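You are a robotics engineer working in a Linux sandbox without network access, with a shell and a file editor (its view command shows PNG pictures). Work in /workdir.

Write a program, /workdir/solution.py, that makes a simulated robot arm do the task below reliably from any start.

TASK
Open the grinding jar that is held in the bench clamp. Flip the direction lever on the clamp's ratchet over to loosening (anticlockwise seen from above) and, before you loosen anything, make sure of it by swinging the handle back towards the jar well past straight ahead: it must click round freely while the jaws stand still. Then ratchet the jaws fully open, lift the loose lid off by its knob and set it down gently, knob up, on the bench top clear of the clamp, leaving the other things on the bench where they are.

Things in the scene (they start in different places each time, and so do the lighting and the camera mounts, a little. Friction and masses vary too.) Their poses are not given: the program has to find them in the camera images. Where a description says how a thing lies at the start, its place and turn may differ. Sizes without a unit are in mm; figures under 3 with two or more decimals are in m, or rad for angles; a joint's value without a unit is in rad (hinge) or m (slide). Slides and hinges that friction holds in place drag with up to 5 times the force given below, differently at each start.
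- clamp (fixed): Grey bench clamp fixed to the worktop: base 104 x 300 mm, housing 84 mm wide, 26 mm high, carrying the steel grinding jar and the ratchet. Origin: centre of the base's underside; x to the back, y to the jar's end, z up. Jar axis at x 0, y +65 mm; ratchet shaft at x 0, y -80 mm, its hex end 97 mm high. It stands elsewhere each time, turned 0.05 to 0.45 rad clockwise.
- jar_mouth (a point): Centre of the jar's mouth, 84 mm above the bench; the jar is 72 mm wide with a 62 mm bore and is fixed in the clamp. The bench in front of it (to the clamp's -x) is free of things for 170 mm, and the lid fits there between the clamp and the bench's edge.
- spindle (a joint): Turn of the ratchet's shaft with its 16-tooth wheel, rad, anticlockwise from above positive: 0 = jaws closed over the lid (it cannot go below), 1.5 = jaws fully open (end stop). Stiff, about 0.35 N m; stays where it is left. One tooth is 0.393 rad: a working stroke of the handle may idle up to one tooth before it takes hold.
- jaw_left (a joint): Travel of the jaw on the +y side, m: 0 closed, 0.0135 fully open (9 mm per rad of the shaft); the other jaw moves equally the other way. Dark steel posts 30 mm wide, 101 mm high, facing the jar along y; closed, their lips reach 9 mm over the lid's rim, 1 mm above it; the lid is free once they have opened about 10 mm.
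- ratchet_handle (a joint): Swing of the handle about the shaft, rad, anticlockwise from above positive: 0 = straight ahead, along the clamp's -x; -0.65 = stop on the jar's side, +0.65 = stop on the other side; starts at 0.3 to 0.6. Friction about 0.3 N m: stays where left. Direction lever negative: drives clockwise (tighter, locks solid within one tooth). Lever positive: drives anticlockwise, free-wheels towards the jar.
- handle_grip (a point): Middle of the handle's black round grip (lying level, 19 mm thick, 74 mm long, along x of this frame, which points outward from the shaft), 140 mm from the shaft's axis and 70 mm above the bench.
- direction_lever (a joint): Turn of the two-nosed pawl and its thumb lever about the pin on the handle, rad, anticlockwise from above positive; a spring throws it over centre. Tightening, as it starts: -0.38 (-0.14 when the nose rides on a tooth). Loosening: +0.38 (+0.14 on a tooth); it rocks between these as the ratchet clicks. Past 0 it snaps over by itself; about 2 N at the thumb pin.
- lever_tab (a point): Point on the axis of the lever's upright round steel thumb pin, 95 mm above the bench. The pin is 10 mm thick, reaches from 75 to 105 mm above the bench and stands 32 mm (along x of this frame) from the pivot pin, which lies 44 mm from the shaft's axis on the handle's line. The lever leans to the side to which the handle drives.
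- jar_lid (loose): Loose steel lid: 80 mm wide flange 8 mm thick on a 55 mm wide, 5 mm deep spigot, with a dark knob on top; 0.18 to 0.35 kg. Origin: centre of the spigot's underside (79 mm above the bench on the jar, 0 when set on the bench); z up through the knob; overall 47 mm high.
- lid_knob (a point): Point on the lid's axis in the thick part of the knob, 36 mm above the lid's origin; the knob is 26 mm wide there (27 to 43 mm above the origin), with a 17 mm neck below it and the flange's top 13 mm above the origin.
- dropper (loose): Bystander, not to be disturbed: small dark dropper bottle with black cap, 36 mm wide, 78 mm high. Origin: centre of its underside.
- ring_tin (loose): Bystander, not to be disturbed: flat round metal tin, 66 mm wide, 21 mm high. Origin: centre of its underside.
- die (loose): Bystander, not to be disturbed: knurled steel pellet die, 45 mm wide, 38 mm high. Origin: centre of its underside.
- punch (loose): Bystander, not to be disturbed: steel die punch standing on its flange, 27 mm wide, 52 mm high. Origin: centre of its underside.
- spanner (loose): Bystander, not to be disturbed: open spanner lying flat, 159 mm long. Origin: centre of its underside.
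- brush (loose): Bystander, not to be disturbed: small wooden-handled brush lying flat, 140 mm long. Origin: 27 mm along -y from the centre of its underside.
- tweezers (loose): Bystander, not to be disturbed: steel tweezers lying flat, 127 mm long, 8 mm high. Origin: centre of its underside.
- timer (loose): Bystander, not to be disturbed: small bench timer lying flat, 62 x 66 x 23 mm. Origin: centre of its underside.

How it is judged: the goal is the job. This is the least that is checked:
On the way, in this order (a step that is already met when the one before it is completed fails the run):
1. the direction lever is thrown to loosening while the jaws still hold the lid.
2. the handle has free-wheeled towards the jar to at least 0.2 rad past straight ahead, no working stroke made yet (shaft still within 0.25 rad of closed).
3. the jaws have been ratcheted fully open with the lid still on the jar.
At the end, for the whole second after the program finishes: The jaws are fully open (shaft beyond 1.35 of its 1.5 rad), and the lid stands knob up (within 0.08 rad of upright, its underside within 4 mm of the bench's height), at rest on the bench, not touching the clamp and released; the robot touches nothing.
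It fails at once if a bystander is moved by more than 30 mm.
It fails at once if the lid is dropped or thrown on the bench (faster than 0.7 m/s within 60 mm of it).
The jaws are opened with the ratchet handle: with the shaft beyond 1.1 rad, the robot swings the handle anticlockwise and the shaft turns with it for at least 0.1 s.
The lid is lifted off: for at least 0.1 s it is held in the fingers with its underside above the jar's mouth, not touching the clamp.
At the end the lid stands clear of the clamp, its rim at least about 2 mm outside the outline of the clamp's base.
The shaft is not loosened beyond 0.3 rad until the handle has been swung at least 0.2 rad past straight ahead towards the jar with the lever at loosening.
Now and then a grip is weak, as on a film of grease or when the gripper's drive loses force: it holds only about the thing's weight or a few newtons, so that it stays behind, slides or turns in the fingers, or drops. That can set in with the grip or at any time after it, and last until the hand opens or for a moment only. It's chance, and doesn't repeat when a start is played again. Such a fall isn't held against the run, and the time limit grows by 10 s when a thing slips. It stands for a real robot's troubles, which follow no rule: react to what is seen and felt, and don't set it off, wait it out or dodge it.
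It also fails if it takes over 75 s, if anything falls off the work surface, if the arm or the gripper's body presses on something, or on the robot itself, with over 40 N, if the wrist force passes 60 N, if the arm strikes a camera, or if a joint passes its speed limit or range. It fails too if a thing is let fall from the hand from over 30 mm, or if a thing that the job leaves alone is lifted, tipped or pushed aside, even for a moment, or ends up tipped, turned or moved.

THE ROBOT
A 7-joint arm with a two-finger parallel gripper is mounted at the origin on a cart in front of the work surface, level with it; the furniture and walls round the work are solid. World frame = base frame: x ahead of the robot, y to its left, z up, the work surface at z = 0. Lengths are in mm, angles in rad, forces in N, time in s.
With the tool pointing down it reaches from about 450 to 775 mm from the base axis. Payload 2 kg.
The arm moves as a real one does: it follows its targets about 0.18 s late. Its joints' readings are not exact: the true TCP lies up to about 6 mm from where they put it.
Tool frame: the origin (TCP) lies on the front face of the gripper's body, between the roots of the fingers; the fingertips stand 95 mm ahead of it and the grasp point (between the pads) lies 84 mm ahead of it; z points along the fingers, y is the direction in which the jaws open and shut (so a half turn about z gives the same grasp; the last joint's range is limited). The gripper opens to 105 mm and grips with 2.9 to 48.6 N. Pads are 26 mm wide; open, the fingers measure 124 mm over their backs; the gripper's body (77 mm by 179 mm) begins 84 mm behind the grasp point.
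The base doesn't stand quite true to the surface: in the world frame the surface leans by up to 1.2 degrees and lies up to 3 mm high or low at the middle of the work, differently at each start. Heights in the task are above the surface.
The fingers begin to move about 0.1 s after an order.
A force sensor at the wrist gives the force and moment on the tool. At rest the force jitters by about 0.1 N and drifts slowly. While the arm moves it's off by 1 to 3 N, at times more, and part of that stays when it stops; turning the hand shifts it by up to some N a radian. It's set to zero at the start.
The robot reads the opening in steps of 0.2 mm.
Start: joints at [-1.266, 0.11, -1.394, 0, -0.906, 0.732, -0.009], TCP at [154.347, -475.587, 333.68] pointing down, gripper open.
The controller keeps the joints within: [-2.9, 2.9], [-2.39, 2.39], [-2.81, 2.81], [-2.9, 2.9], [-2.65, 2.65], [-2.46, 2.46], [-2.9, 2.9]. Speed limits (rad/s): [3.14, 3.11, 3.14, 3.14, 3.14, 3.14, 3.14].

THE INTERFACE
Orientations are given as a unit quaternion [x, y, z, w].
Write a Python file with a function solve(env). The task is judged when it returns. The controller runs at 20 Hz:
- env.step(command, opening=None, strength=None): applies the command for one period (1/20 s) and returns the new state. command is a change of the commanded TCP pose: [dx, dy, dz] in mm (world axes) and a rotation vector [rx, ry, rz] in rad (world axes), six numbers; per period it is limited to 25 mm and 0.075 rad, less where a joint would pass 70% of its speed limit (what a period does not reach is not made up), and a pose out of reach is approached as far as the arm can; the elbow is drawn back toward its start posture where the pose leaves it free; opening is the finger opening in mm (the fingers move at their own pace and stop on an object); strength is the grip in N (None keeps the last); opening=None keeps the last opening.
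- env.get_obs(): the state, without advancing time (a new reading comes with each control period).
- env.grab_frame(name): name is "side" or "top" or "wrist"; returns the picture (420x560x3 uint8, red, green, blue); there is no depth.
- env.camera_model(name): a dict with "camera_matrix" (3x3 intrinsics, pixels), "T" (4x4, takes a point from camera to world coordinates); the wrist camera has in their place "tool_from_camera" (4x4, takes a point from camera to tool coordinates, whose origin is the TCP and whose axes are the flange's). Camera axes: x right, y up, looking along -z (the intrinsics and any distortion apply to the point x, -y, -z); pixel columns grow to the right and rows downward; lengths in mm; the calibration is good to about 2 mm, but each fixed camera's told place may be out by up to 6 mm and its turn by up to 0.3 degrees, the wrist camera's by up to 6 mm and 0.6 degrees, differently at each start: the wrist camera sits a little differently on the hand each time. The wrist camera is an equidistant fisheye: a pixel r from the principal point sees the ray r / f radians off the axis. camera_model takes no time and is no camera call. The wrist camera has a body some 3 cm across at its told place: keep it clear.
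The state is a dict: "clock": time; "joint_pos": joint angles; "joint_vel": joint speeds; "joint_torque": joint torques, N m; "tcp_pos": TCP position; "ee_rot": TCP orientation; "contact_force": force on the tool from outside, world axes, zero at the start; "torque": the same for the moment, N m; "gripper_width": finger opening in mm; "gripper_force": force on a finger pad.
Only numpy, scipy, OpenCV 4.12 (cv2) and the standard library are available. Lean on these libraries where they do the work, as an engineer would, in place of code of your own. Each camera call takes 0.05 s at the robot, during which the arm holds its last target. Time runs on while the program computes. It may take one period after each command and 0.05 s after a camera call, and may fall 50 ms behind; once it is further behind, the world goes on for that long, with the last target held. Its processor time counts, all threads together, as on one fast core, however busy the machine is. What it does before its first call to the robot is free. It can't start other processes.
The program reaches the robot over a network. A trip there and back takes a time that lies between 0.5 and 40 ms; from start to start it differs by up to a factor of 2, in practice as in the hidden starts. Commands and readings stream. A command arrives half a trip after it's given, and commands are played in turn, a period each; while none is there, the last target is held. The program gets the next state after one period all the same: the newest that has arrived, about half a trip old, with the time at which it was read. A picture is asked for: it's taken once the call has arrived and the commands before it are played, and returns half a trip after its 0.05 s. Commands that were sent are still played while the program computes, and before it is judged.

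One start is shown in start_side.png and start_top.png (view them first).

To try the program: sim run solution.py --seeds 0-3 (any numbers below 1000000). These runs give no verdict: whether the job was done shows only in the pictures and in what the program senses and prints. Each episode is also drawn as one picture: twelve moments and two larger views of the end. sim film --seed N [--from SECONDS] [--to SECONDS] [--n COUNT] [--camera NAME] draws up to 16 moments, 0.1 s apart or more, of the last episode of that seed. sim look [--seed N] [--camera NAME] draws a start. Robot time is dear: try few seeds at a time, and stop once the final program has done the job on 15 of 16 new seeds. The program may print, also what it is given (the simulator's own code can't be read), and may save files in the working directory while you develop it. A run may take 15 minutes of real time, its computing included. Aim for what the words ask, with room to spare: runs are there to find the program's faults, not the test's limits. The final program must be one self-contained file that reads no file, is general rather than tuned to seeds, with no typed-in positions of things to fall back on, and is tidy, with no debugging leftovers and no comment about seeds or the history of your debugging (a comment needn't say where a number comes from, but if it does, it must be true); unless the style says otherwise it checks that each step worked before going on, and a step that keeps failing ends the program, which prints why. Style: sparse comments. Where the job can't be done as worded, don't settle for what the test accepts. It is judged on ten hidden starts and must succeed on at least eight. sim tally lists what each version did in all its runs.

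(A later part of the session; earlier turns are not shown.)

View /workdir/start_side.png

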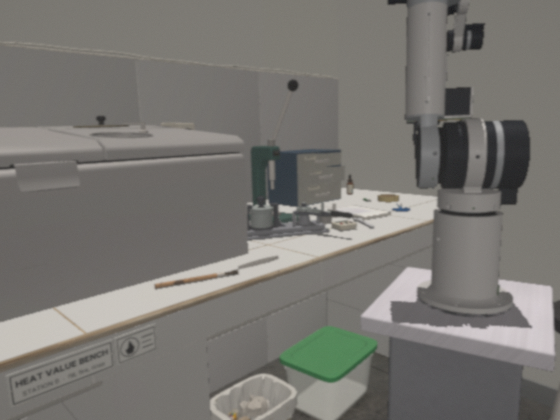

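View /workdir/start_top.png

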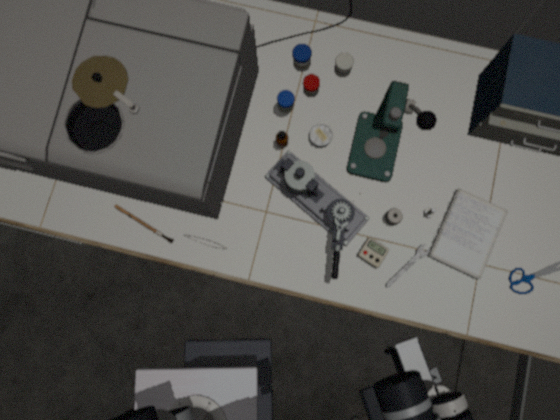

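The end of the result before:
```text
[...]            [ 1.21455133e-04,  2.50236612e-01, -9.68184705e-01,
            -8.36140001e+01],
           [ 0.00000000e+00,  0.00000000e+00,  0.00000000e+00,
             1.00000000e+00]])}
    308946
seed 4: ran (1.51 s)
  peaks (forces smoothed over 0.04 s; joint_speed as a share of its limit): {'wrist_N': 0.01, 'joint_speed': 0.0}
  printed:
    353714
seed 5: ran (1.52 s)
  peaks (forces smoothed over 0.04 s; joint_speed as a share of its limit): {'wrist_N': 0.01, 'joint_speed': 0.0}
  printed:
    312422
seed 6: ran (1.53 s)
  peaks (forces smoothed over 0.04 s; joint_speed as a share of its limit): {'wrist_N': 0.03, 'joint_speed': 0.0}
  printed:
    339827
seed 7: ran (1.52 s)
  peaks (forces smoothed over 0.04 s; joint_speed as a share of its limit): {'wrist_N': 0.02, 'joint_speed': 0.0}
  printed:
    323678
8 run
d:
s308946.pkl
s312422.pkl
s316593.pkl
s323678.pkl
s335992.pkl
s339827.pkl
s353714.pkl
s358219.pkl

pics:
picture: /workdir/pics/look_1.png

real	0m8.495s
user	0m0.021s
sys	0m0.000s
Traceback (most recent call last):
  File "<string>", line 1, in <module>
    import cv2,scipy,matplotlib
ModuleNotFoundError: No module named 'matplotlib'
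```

```bash
cd /workdir; i=0; for n in 335992 358219 316593 308946 353714 312422 339827 323678; do mv d/s$n.pkl d/start$i.pkl; i=$((i+1)); done
cat > v.py <<'E'
import numpy as np, cv2, pickle
def ortho(img,m,z,x0=300,x1=850,y0=-600,y1=0,s=1.0):
    X,Y=np.meshgrid(np.arange(x1,x0,-s),np.arange(y1,y0,-s),indexing='ij')
    P=np.stack([X,Y,X*0+z],-1); T=m['T'];K=m['camera_matrix']
    c=(P-T[:3,3])@T[:3,:3]
    u=K[0,0]*c[...,0]/-c[...,2]+K[0,2]; v=K[1,1]*-c[...,1]/-c[...,2]+K[1,2]
    return cv2.remap(img,u.astype('f4'),v.astype('f4'),cv2.INTER_CUBIC)
ims=[]
for i in range(8):
    d=pickle.load(open(f'd/start{i}.pkl','rb'))
    ims.append(ortho(d['top'],d['top_m'],20,s=1.25))
cv2.imwrite('pics/a.png',np.vstack([np.hstack(ims[:4]),np.hstack(ims[4:])])[...,::-1])
E
python3 v.py
```

View /workdir/pics/a.png

View /workdir/pics/look_1.png

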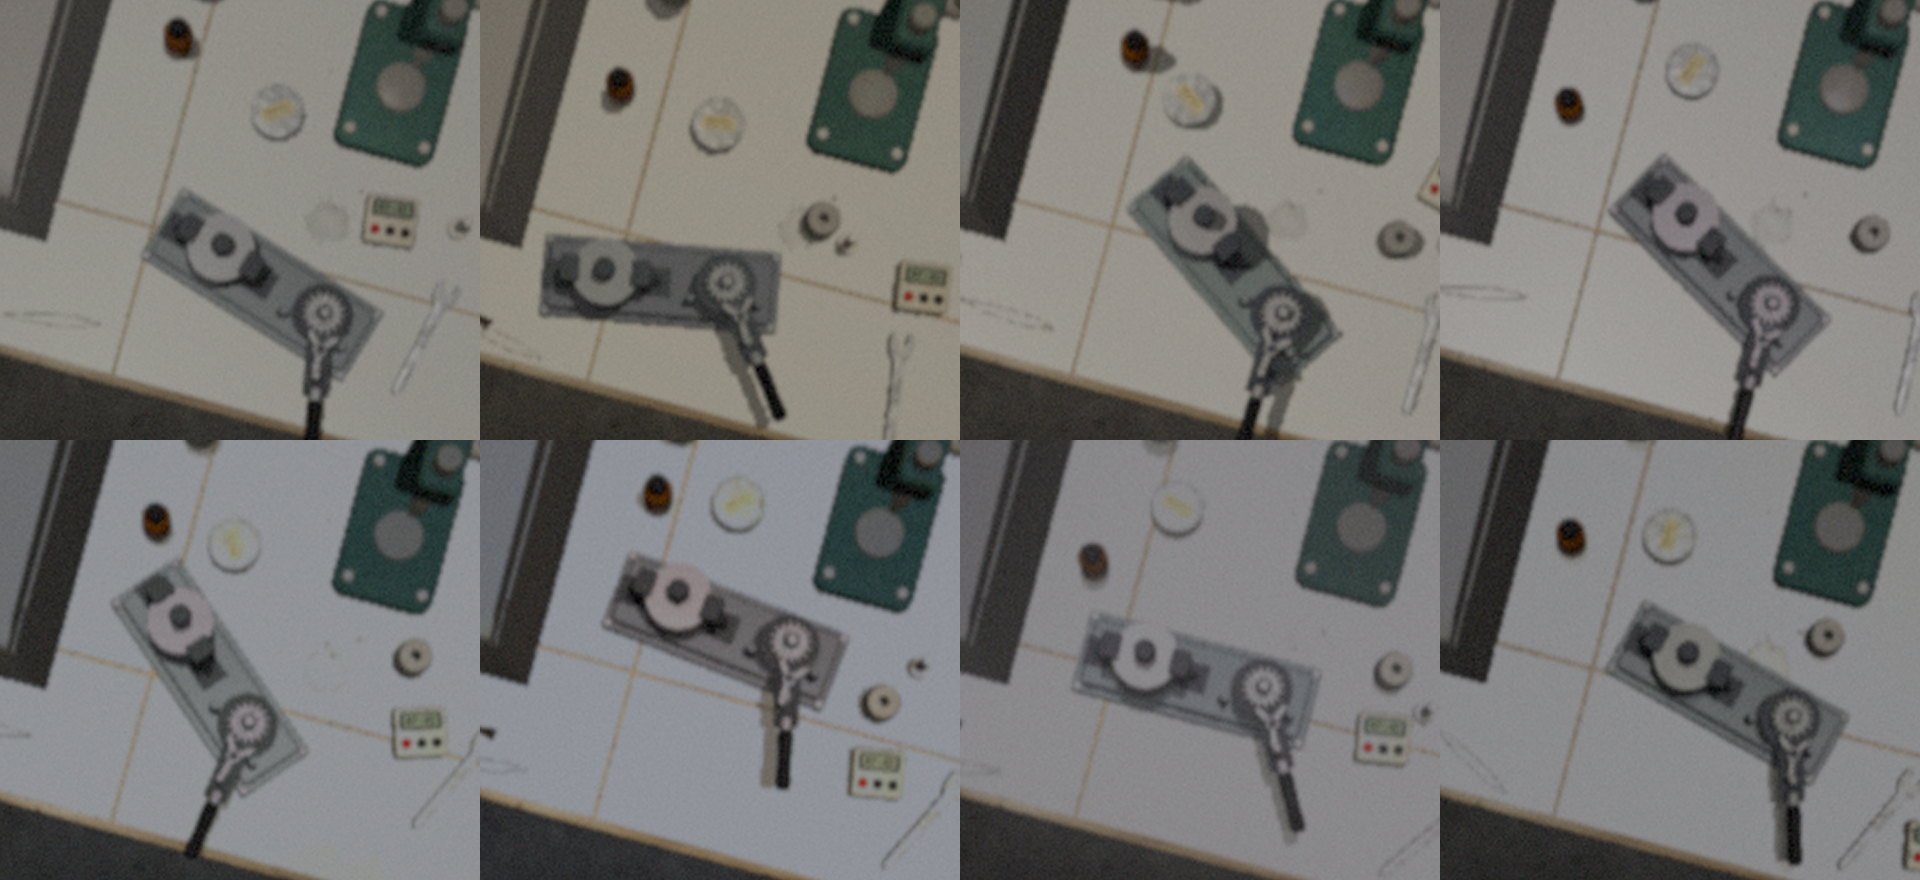

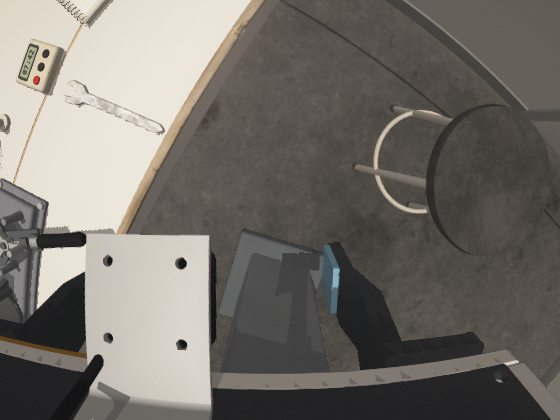

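```bash
cd /workdir; cat > v2.py <<'E'
import numpy as np, cv2, pickle
ims=[]
for i in range(4):
    d=pickle.load(open(f'd/start{i}.pkl','rb'))
    ims.append(cv2.resize(d['wrist'],None,fx=1.5,fy=1.5,interpolation=cv2.INTER_CUBIC))
cv2.imwrite('pics/a.png',np.vstack([np.hstack(ims[:2]),np.hstack(ims[2:])])[...,::-1])
E
python3 v2.py; sim look --seed 1
```

View /workdir/pics/a.png

View /workdir/pics/look_1.png

```text
picture: /workdir/pics/look_2.png
```

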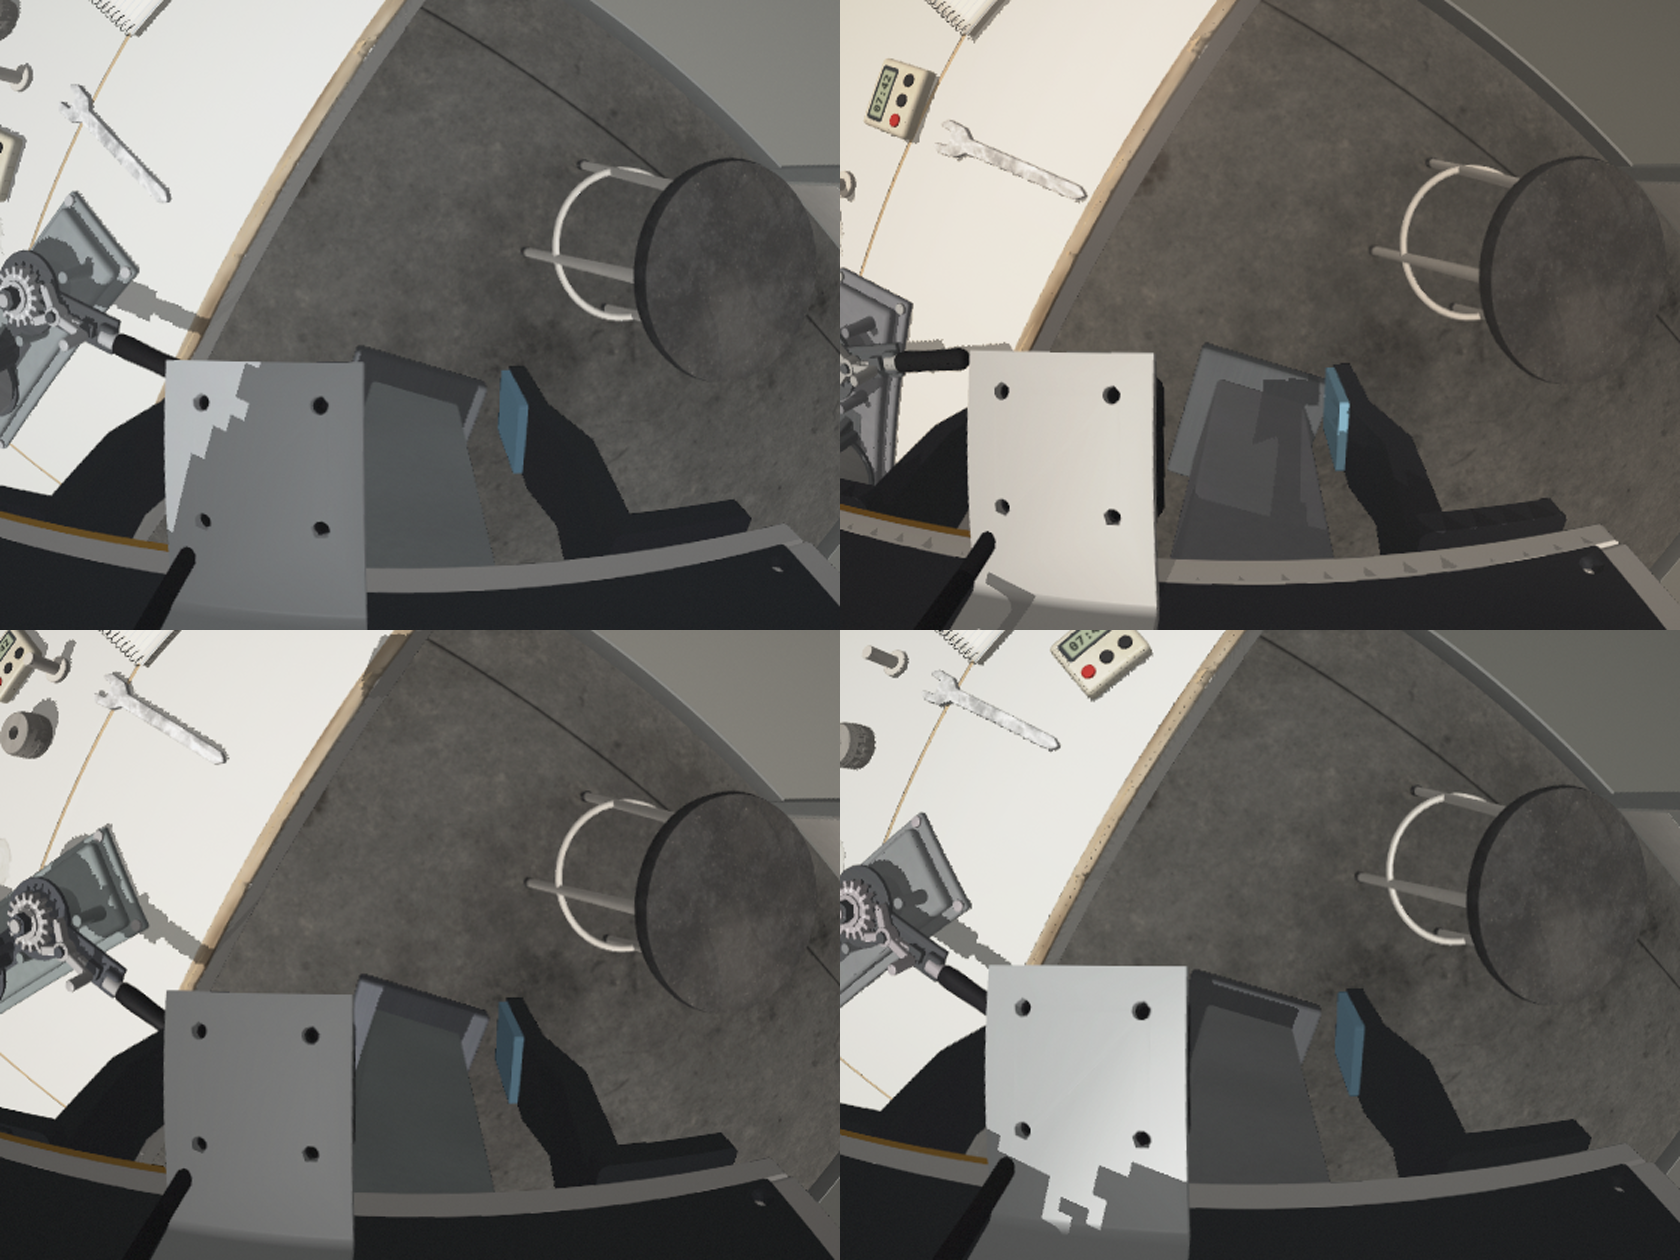

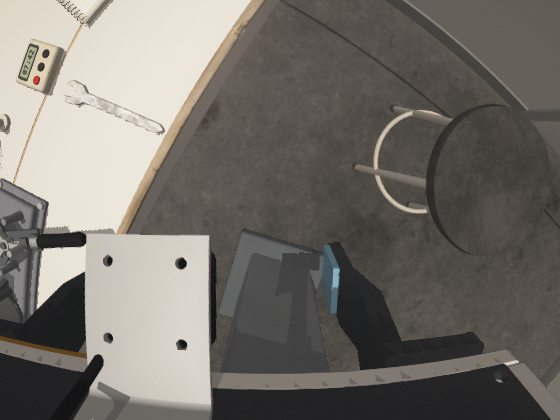

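```bash
cd /workdir; cat > c.py <<'E'
import numpy as np, cv2
from scipy.spatial.transform import Rotation as Rot
def rz(a):
    c,s=np.cos(a),np.sin(a); return np.array([[c,-s,0],[s,c,0],[0,0,1.]])
def proj(P,K,T,fish=False):
    c=((P-T[:3,3])@T[:3,:3])*[1,-1,-1]
    if fish:
        r=np.hypot(c[...,0],c[...,1])+1e-9; k=np.arctan2(r,c[...,2])/r
    else: k=1/c[...,2]
    return c[...,:2]*k[...,None]*K[0,0]+K[:2,2]
def coarse(img,m):
    s=3.; Z=95.
    xs=np.arange(150,950,s); ys=np.arange(-850,500,s)
    X,Y=np.meshgrid(xs,ys)
    uv=proj(np.stack([X,Y,X*0+Z],-1),m['camera_matrix'],m['T']).astype('f4')
    g=np.log(cv2.remap(img.mean(2).astype('f4'),uv,None,cv2.INTER_LINEAR,borderMode=cv2.BORDER_REPLICATE)+20)
    band=lambda a: cv2.GaussianBlur(a,(0,0),1)-cv2.GaussianBlur(a,(0,0),7)
    g=band(g)
    n=60
    u,v=np.meshgrid(np.arange(-n,n+1)*s,np.arange(-n,n+1)*s)
    t=np.zeros(u.shape,'f4')
    t[(abs(u)<52)&(abs(v)<150)]=-.35
    t[np.hypot(u,v-65)<40]=-.1
    t[np.hypot(u,v-65)<14]=-.8
    t[(abs(u)<15)&(abs(abs(v-65)-46)<15)]=-.8
    t[np.hypot(u,v+80)<38]=-.8
    t[np.hypot(u,v+80)<23]=-.2
    res=[]
    for a in np.arange(-1.6,1.0,.06):
        M=cv2.getRotationMatrix2D((n,n),-np.degrees(a),1)
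        r=cv2.matchTemplate(g,band(cv2.warpAffine(t,M,t.shape)),cv2.TM_CCOEFF_NORMED)
        _,b,_,p=cv2.minMaxLoc(r)
        res.append((b,xs[p[0]+n],ys[p[1]+n],a))
    res.sort(reverse=True)
    b=res[0]
    sec=[r for r in res if np.hypot(r[1]-b[1],r[2]-b[2])>100]
    return b,sec[:1]
if __name__=='__main__':
    import pickle,time
    for i in range(8):
        d=pickle.load(open(f'd/start{i}.pkl','rb')); t=time.process_time()
        b,s=coarse(d['top'],d['top_m']);print(i,np.round(b,2),np.round(s,2),time.process_time()-t)
E
python3 c.py
sed '/^if __name__/,$d' c.py > p1.py; cat >> p1.py <<'E'
import pickle
def down(a): return rz(a)@np.diag([-1.,1,-1])
def solve(env):
    o=env.get_obs(); P=o['tcp_pos'].copy(); R=Rot.from_quat(o['ee_rot'])
    (sc,x,y,a),_=coarse(env.grab_frame('top'),env.camera_model('top'))
    log=[];views=[]
    def move(p,r,op=None):
        nonlocal P,R
        r=Rot.from_matrix(r); d=p-P; w=(r*R.inv()).as_rotvec()
        n=int(max(np.linalg.norm(d)/9,np.linalg.norm(w)/.035,10))
        s=np.diff((1-np.cos(np.linspace(0,np.pi,n+1)))/2)
        for k in s: log.append(env.step(np.r_[d*k,w*k],op))
        for k in range(12): log.append(env.step(np.zeros(6)))
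        P,R=p,r
        o=log[-1]
        print(round(o['clock'],2),p.round(),(o['tcp_pos']-p).round(1),(Rot.from_quat(o['ee_rot'])*r.inv()).as_rotvec().round(3),o['joint_pos'].round(2),o['contact_force'].round(1))
        views.append((env.grab_frame('wrist'),env.get_obs()))
    W=lambda *q: np.array([x,y,0])+rz(a)@np.array(q,float)
    move(W(-110,0,280),down(a))
    move(W(-130,-90,235),down(a))
    move(W(-100,-150,235),down(a+.6))
    move(W(-20,-170,235),down(a+1.5),0)
    move(W(0,-30,245),down(a+1.5),20)
    move(W(-100,65,235),down(a),50)
    move(W(-30,40,245),down(a-1.2),105)
    move(W(-105,65,235),down(a),30)
    move(W(-105,65,140),down(a),30)
    pickle.dump(dict(views=views,log=log,m=env.camera_model('wrist'),c=(x,y,a)),open('d/v_%d_%d.pkl'%(x,-y),'wb'))
E
sim run p1.py --seeds 1
```

```text
0 [ 4.20e-01  4.92e+02 -3.28e+02 -5.80e-01] [[ 2.40e-01  5.52e+02 -1.72e+02 -3.40e-01]] 0.24865847600000002
1 [ 3.90e-01  4.92e+02 -2.23e+02 -1.00e-01] [[ 2.20e-01  7.68e+02 -6.37e+02  1.40e-01]] 0.064706724
2 [ 4.40e-01  5.10e+02 -3.43e+02 -8.80e-01] [[ 2.4e-01  6.3e+02  6.5e+01 -2.8e-01]] 0.06407621399999996
3 [ 4.20e-01  5.16e+02 -3.46e+02 -8.20e-01] [[ 2.60e-01  6.21e+02  5.90e+01 -2.80e-01]] 0.06444278300000006
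4 [ 3.80e-01  5.52e+02 -2.59e+02 -1.00e+00] [[ 2.60e-01  6.21e+02  6.50e+01 -2.80e-01]] 0.06432195600000012
5 [ 3.40e-01  6.09e+02 -3.07e+02 -4.00e-01] [[ 2.30e-01  3.99e+02 -3.70e+02 -1.60e+00]] 0.06439419300000004
6 [ 3.90e-01  5.46e+02 -2.95e+02 -2.80e-01] [[ 2.0e-01  4.8e+02 -4.9e+02  6.8e-01]] 0.06400047399999997
7 [ 3.80e-01  5.28e+02 -3.58e+02 -5.80e-01] [[ 2.60e-01  6.24e+02  6.20e+01 -2.80e-01]] 0.06410882400000006
seed 1: ran (19.08 s, 0.09 s of it while the program computed)
  peaks (forces smoothed over 0.04 s; joint_speed as a share of its limit): {'wrist_N': 1.22, 'joint_speed': 0.38}
  printed:
    2.72 [ 383. -212.  280.] [-0.7 -0.2  0. ] [ 0.     0.    -0.001] [-0.52 -0.04 -1.66  0.   -0.92  0.6  -0.42] [1.4 3.8 0. ]
    3.96 [ 354. -300.  235.] [0.5 0.  1.2] [-0.002 -0.002  0.001] [-0.71  0.06 -1.67  0.   -0.86  0.55 -0.61] [ 1.2  4.  -0.2]
    5.51 [ 378. -362.  235.] [-0.1  0.   0.3] [ 0.    -0.001 -0.   ] [-0.77  0.22 -1.5   0.   -0.82  0.6  -1.27] [0.4 5.6 0. ]
    7.45 [ 455. -390.  235.] [-0.2 -0.4  0.7] [ 0.001 -0.    -0.001] [-0.72  0.41 -1.26  0.   -0.77  0.7  -2.12] [-2.6  6.4 -0. ]
    8.89 [ 489. -253.  245.] [ 0.1 -0.4  0.5] [ 0.003 -0.001 -0.001] [-0.49  0.28 -1.4   0.   -0.81  0.65 -1.89] [-2.6  6.1 -0. ]
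    11.69 [ 399. -148.  235.] [ 0.  -0.1  0.5] [ 0.    -0.001 -0.   ] [-0.37 -0.04 -1.76  0.   -0.89  0.52 -0.27] [ 1.4  3.6 -0.1]
    14.08 [ 466. -180.  245.] [-0.1  0.2  0.5] [-0.001 -0.     0.   ] [-0.38  0.15 -1.55 -0.   -0.84  0.6   0.92] [-0.   0.3  0.1]
    16.48 [ 394. -148.  235.] [-0.  -1.1  0.7] [-0.002 -0.001 -0.   ] [-0.37 -0.05 -1.78 -0.   -0.89  0.52 -0.27] [1.2 3.4 0.2]
    17.68 [ 394. -148.  140.] [ 0.2 -0.2  1.2] [-0.001 -0.002 -0.   ] [-0.37  0.06 -1.9   0.   -0.79  0.39 -0.27] [1.1 3.7 0.1]
seed 1 drawn, picture: /workdir/pics/film_9_1.png
1 run
```

```bash
cd /workdir; cat > v3.py <<'E'
import numpy as np, cv2, pickle,sys
d=pickle.load(open(sys.argv[1],'rb'))
ims=[v[0] for v in d['views']]
while len(ims)%3: ims.append(ims[0]*0)
cv2.imwrite('pics/a.png',np.vstack([np.hstack(ims[i:i+3]) for i in range(0,len(ims),3)])[...,::-1])
E
python3 v3.py d/v_492_223.pkl
```

View /workdir/pics/a.png

View /workdir/pics/film_9_1.png

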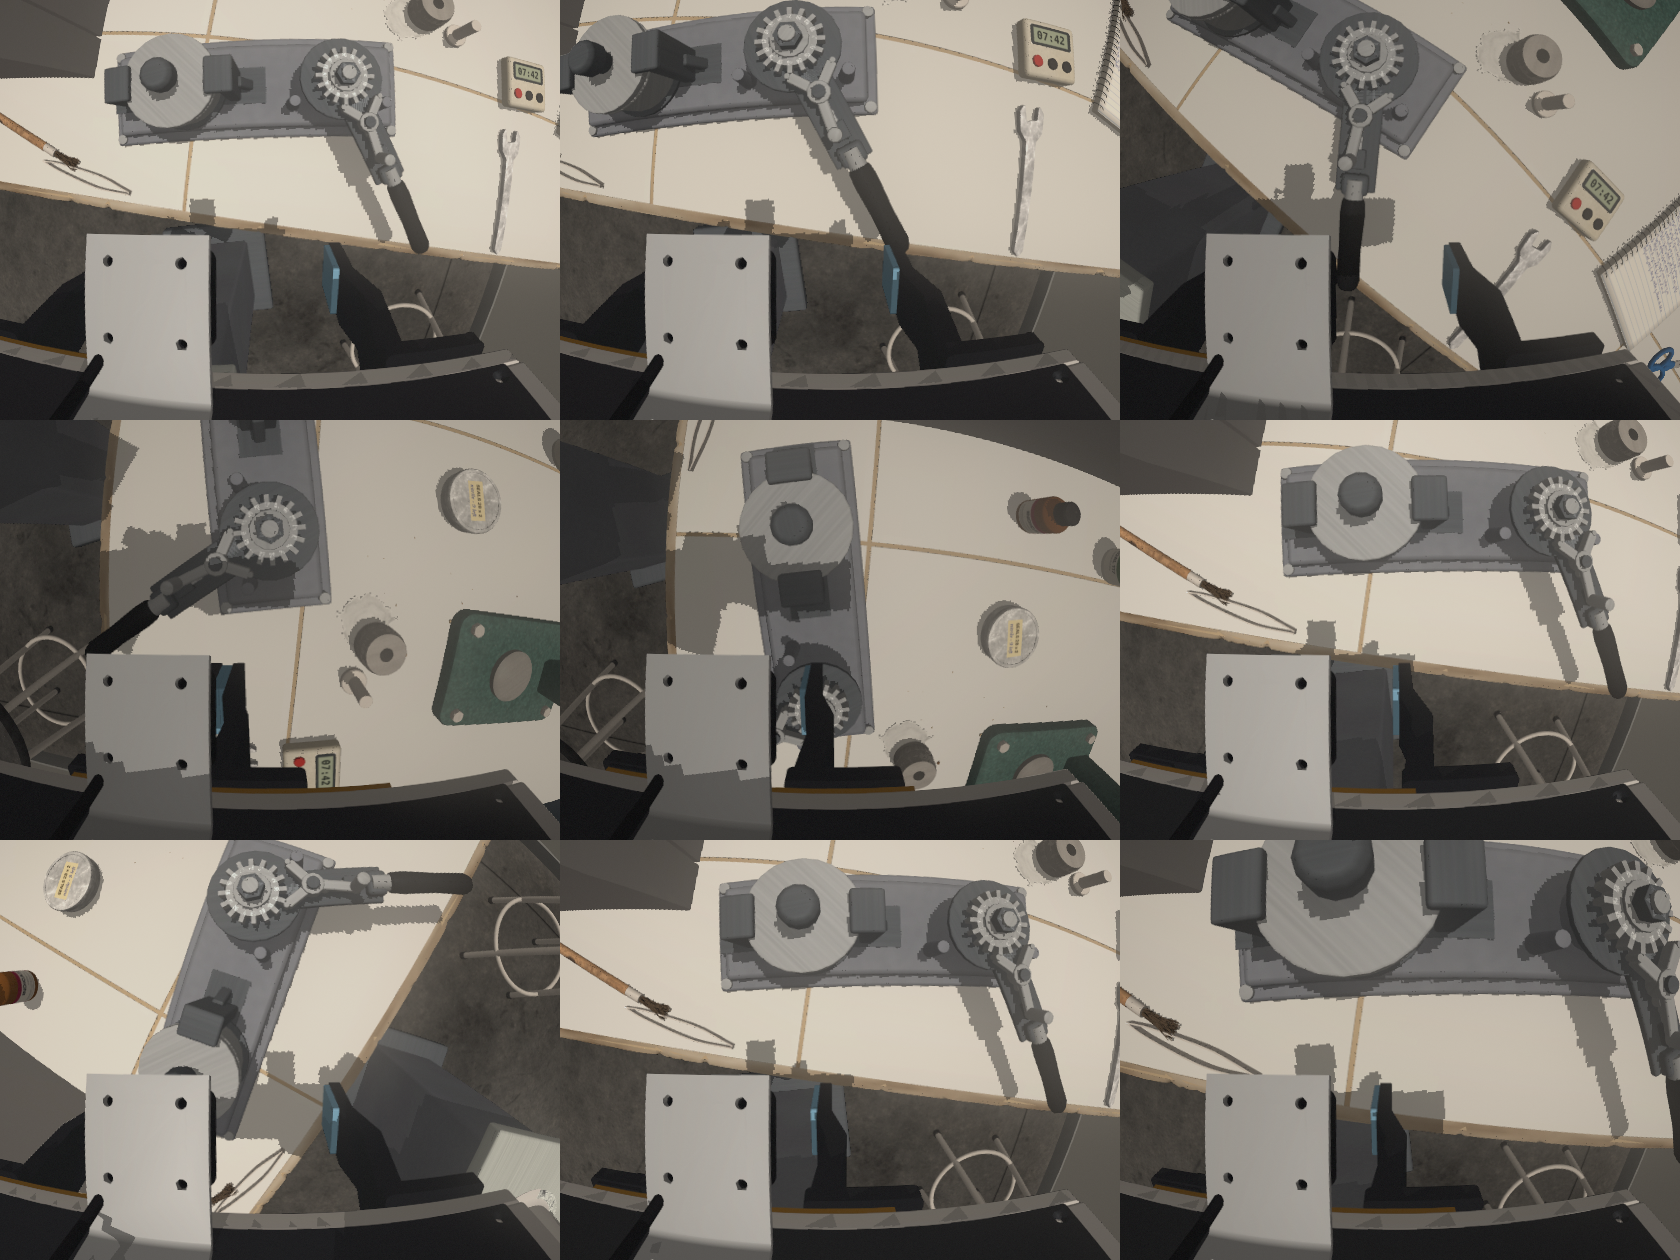

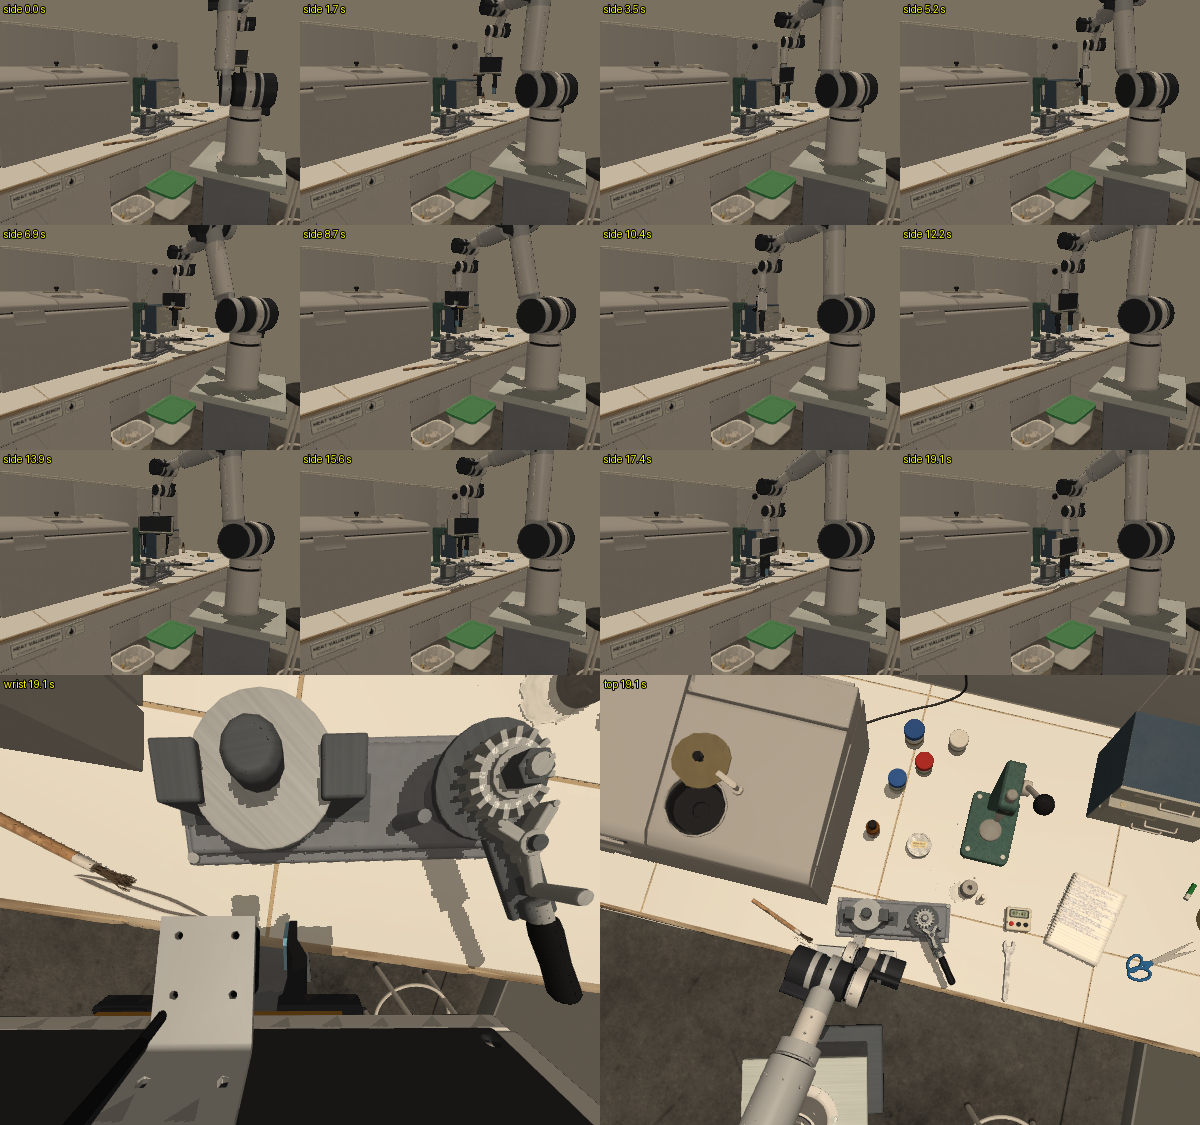

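```bash
cd /workdir; cat > v4.py <<'E'
import numpy as np, cv2, pickle,sys
d=pickle.load(open('d/v_492_223.pkl','rb'))
V=[v[0] for v in d['views']]
z=lambda im,x,y:cv2.resize(im[y:y+180,x:x+160],None,fx=4,fy=4,interpolation=cv2.INTER_CUBIC)
cv2.imwrite('pics/a.png',np.vstack([np.hstack([z(V[2],160,30),z(V[3],140,50),z(V[1],190,10)]),np.hstack([z(V[4],160,20),z(V[8],400,30),z(V[0],290,220)])])[...,::-1])
E
python3 v4.py; sim run p1.py --seeds 6 | head -3;  sim run p1.py --seeds 4|head -3; ls d
```

View /workdir/pics/a.png

```text
seed 6: ran (18.94 s, 0.09 s of it while the program computed)
  peaks (forces smoothed over 0.04 s; joint_speed as a share of its limit): {'wrist_N': 1.31, 'joint_speed': 0.38}
  printed:
seed 4: ran (19.45 s, 0.09 s of it while the program computed)
  peaks (forces smoothed over 0.04 s; joint_speed as a share of its limit): {'wrist_N': 29.17, 'joint_speed': 0.41}
  printed:
start0.pkl
start1.pkl
start2.pkl
start3.pkl
start4.pkl
start5.pkl
start6.pkl
start7.pkl
v_492_223.pkl
v_546_295.pkl
v_552_259.pkl
```

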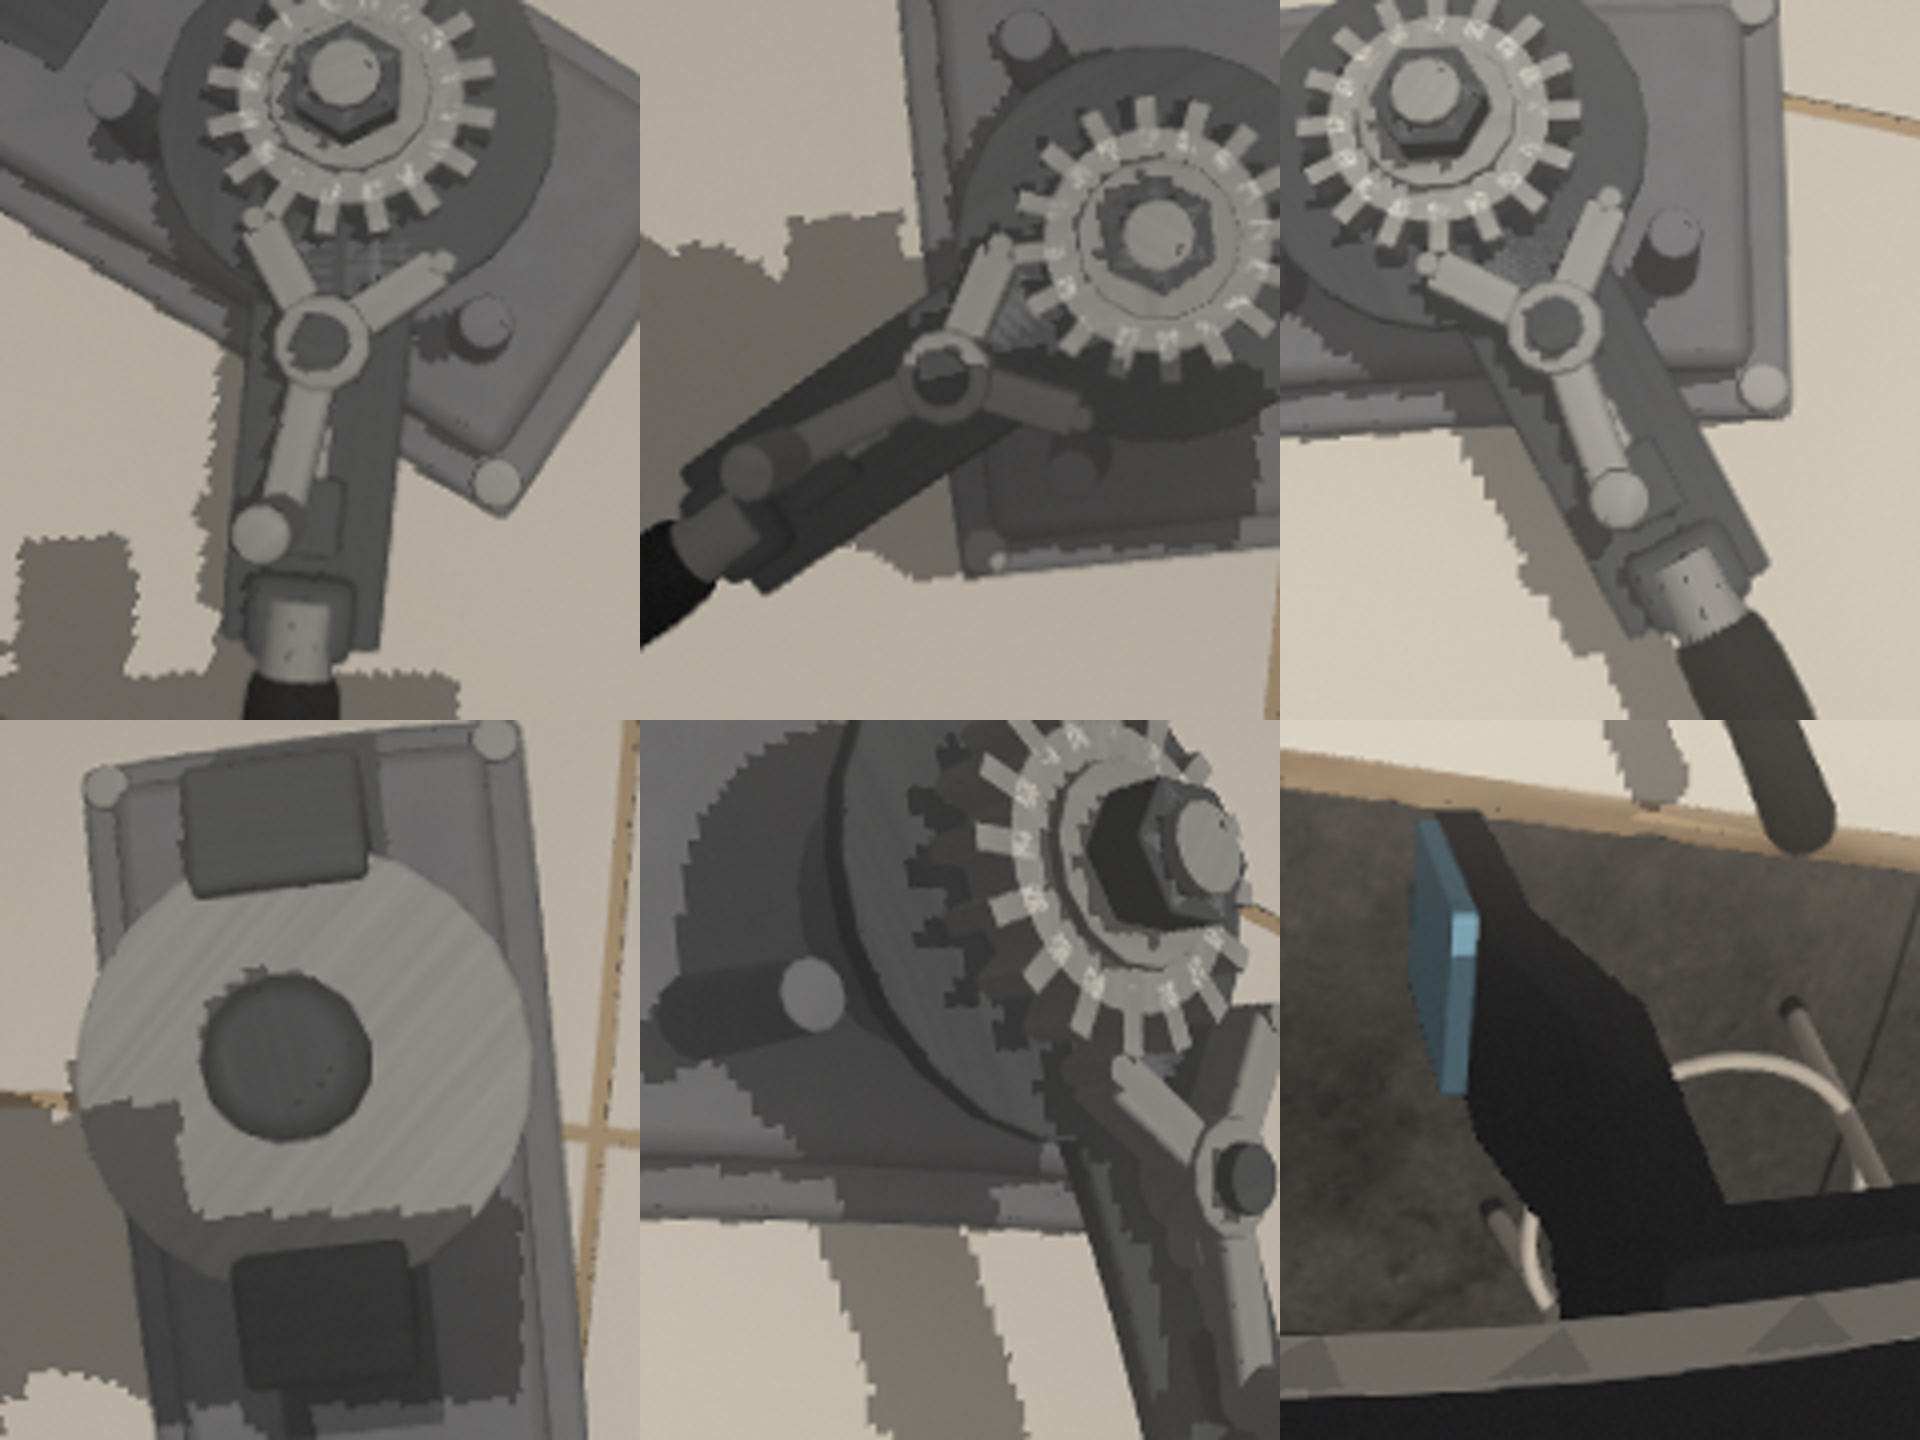

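```bash
cd /workdir; python3 v3.py d/v_552_259.pkl; python3 - <<'E'
import pickle,numpy as np
d=pickle.load(open('d/v_552_259.pkl','rb'))
for im,o in d['views']: print(o['clock'],o['tcp_pos'].round(),o['contact_force'].round(1))
for o in d['log']:
    if np.linalg.norm(o['contact_force'])>9: print(round(o['clock'],2),o['tcp_pos'].round(),o['contact_force'].round(1),o['torque'].round(2))
E
ls pics
```

View /workdir/pics/a.png

```text
3.375 [ 493. -166.  281.] [ 0.7 -0.2  0.1]
4.5917 [ 406. -198.  236.] [ 0.8 -0.2 -0.1]
6.1167 [ 371. -256.  236.] [ 1.8 -0.8 -0.2]
8.0333 [ 398. -334.  236.] [ 4.1  0.1 -0.1]
9.4583 [ 527. -276.  246.] [ 3.8 -0.5  0.2]
12.225 [ 554. -143.  235.] [ -6.7 -14.2   0.1]
14.6 [ 570. -212.  246.] [-0.3  2.5 -0.1]
16.9667 [ 551. -142.  236.] [ -0.2 -12.3   0.1]
18.1417 [ 550. -143.  146.] [ -8.  -27.7   6.3]
11.51 [ 554. -146.  236.] [ -5.  -11.4   0.5] [-1.01  0.52 -0.28]
11.56 [ 554. -145.  235.] [ -6.3 -12.3   0.5] [-1.08  0.56 -0.31]
11.61 [ 554. -144.  235.] [ -7.3 -14.2   0.8] [-1.21  0.64 -0.36]
11.66 [ 554. -144.  235.] [ -6.3 -13.2   0.6] [-1.15  0.6  -0.36]
11.71 [ 554. -143.  235.] [ -6.7 -14.    0.6] [-1.19  0.64 -0.38]
11.76 [ 554. -143.  235.] [ -7.2 -14.    0.6] [-1.2   0.64 -0.39]
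11.81 [ 554. -143.  235.] [ -6.7 -14.1   0.9] [-1.2   0.63 -0.4 ]
11.86 [ 554. -143.  235.] [ -6.8 -14.1   0.6] [-1.21  0.63 -0.4 ]
11.91 [ 554. -143.  235.] [ -6.9 -14.1   0.4] [-1.21  0.63 -0.41]
11.96 [ 554. -143.  235.] [ -6.8 -14.1   0.6] [-1.22  0.63 -0.41]
12.01 [ 554. -143.  235.] [ -6.6 -14.1   0.3] [-1.22  0.62 -0.42]
12.06 [ 554. -143.  235.] [ -6.8 -14.1   0.1] [-1.2   0.63 -0.41]
12.11 [ 554. -143.  235.] [ -6.7 -14.1   0.3] [-1.22  0.62 -0.41]
12.16 [ 554. -143.  235.] [ -6.5 -14.    0.2] [-1.23  0.62 -0.42]
12.28 [ 554. -143.  235.] [ -6.5 -14.1   0.3] [-1.22  0.62 -0.42]
12.32 [ 554. -143.  235.] [ -6.7 -13.9   0.4] [-1.2   0.63 -0.4 ]
12.38 [ 554. -143.  235.] [ -5.9 -12.7   0. ] [-1.1   0.58 -0.37]
12.43 [ 554. -143.  235.] [-4.4 -9.3 -0.4] [-0.85  0.46 -0.27]
16.45 [ 552. -142.  236.] [ 0.4 -9.5 -0. ] [-0.78  0.01 -0.61]
16.5 [ 551. -142.  236.] [  0.5 -10.4  -0.2] [-0.84  0.05 -0.68]
16.55 [ 551. -142.  236.] [  0.  -11.7  -0.2] [-0.86  0.07 -0.71]
16.6 [ 551. -142.  236.] [  0.1 -11.9  -0.1] [-0.87  0.05 -0.72]
16.65 [ 551. -142.  236.] [  0.1 -12.   -0.1] [-0.88  0.06 -0.73]
16.7 [ 551. -142.  236.] [  0.  -12.3   0.1] [-0.88  0.07 -0.73]
16.75 [ 551. -142.  236.] [ -0.2 -12.5   0.2] [-0.88  0.06 -0.74]
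16.8 [ 551. -142.  236.] [ -0.1 -12.5   0. ] [-0.89  0.06 -0.74]
16.85 [ 551. -142.  236.] [ -0.  -12.6   0.1] [-0.89  0.06 -0.75]
16.9 [ 551. -142.  236.] [ -0.1 -12.7   0. ] [-0.89  0.07 -0.76]
17.02 [ 551. -142.  236.] [ -0.  -12.5  -0.1] [-0.9   0.05 -0.75]
17.07 [ 551. -142.  236.] [ -0.2 -12.4   1.4] [-0.81 -0.01 -0.76]
17.12 [ 551. -142.  235.] [ -3.  -13.5   4.5] [-0.7  -0.03 -0.64]
17.17 [ 551. -142.  234.] [ -2.3 -13.6   4.7] [-0.77 -0.05 -0.71]
17.22 [ 551. -142.  231.] [ -3.4 -14.5   6.1] [-0.81  0.03 -0.69]
17.27 [ 551. -142.  225.] [ -4.  -15.1   5.7] [-0.79  0.05 -0.67]
17.32 [ 551. -143.  216.] [ -4.  -16.1   6.8] [-0.88  0.   -0.79]
17.37 [ 551. -143.  204.] [ -4.4 -18.3   6.2] [-1.02  0.02 -0.87]
17.42 [ 551. -143.  191.] [ -4.6 -21.4   5.6] [-1.01 -0.   -1.01]
17.47 [ 551. -143.  178.] [ -5.7 -25.7   6.3] [-0.92 -0.07 -1.15]
17.52 [ 551. -143.  167.] [ -6.4 -25.7   7. ] [-0.61 -0.22 -1.26]
17.57 [ 550. -143.  158.] [ -6.5 -26.7   7.2] [-0.61 -0.22 -1.32]
17.62 [ 550. -143.  153.] [ -6.5 -28.3   7.4] [-0.62 -0.23 -1.33]
17.67 [ 550. -143.  150.] [ -6.5 -27.6   6.8] [-0.66 -0.18 -1.29]
17.72 [ 550. -143.  148.] [ -6.8 -27.5   6.6] [-0.71 -0.12 -1.29]
17.77 [ 550. -143.  147.] [ -6.9 -27.7   6.1] [-0.73 -0.1  -1.27]
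17.82 [ 550. -143.  146.] [ -7.3 -27.7   6.3] [-0.73 -0.09 -1.26]
17.87 [ 550. -143.  146.] [ -7.5 -27.5   6.1] [-0.75 -0.07 -1.25]
17.92 [ 550. -143.  146.] [ -7.5 -27.7   6.5] [-0.72 -0.07 -1.25]
17.97 [ 550. -143.  146.] [ -7.8 -27.6   6.5] [-0.73 -0.08 -1.25]
18.02 [ 550. -143.  146.] [ -7.6 -27.3   6.2] [-0.73 -0.07 -1.25]
18.07 [ 550. -143.  146.] [ -7.5 -27.6   6.2] [-0.74 -0.07 -1.25]
a.png
film_10_6.png
film_11_4.png
film_9_1.png
look_1.png
look_2.png
```

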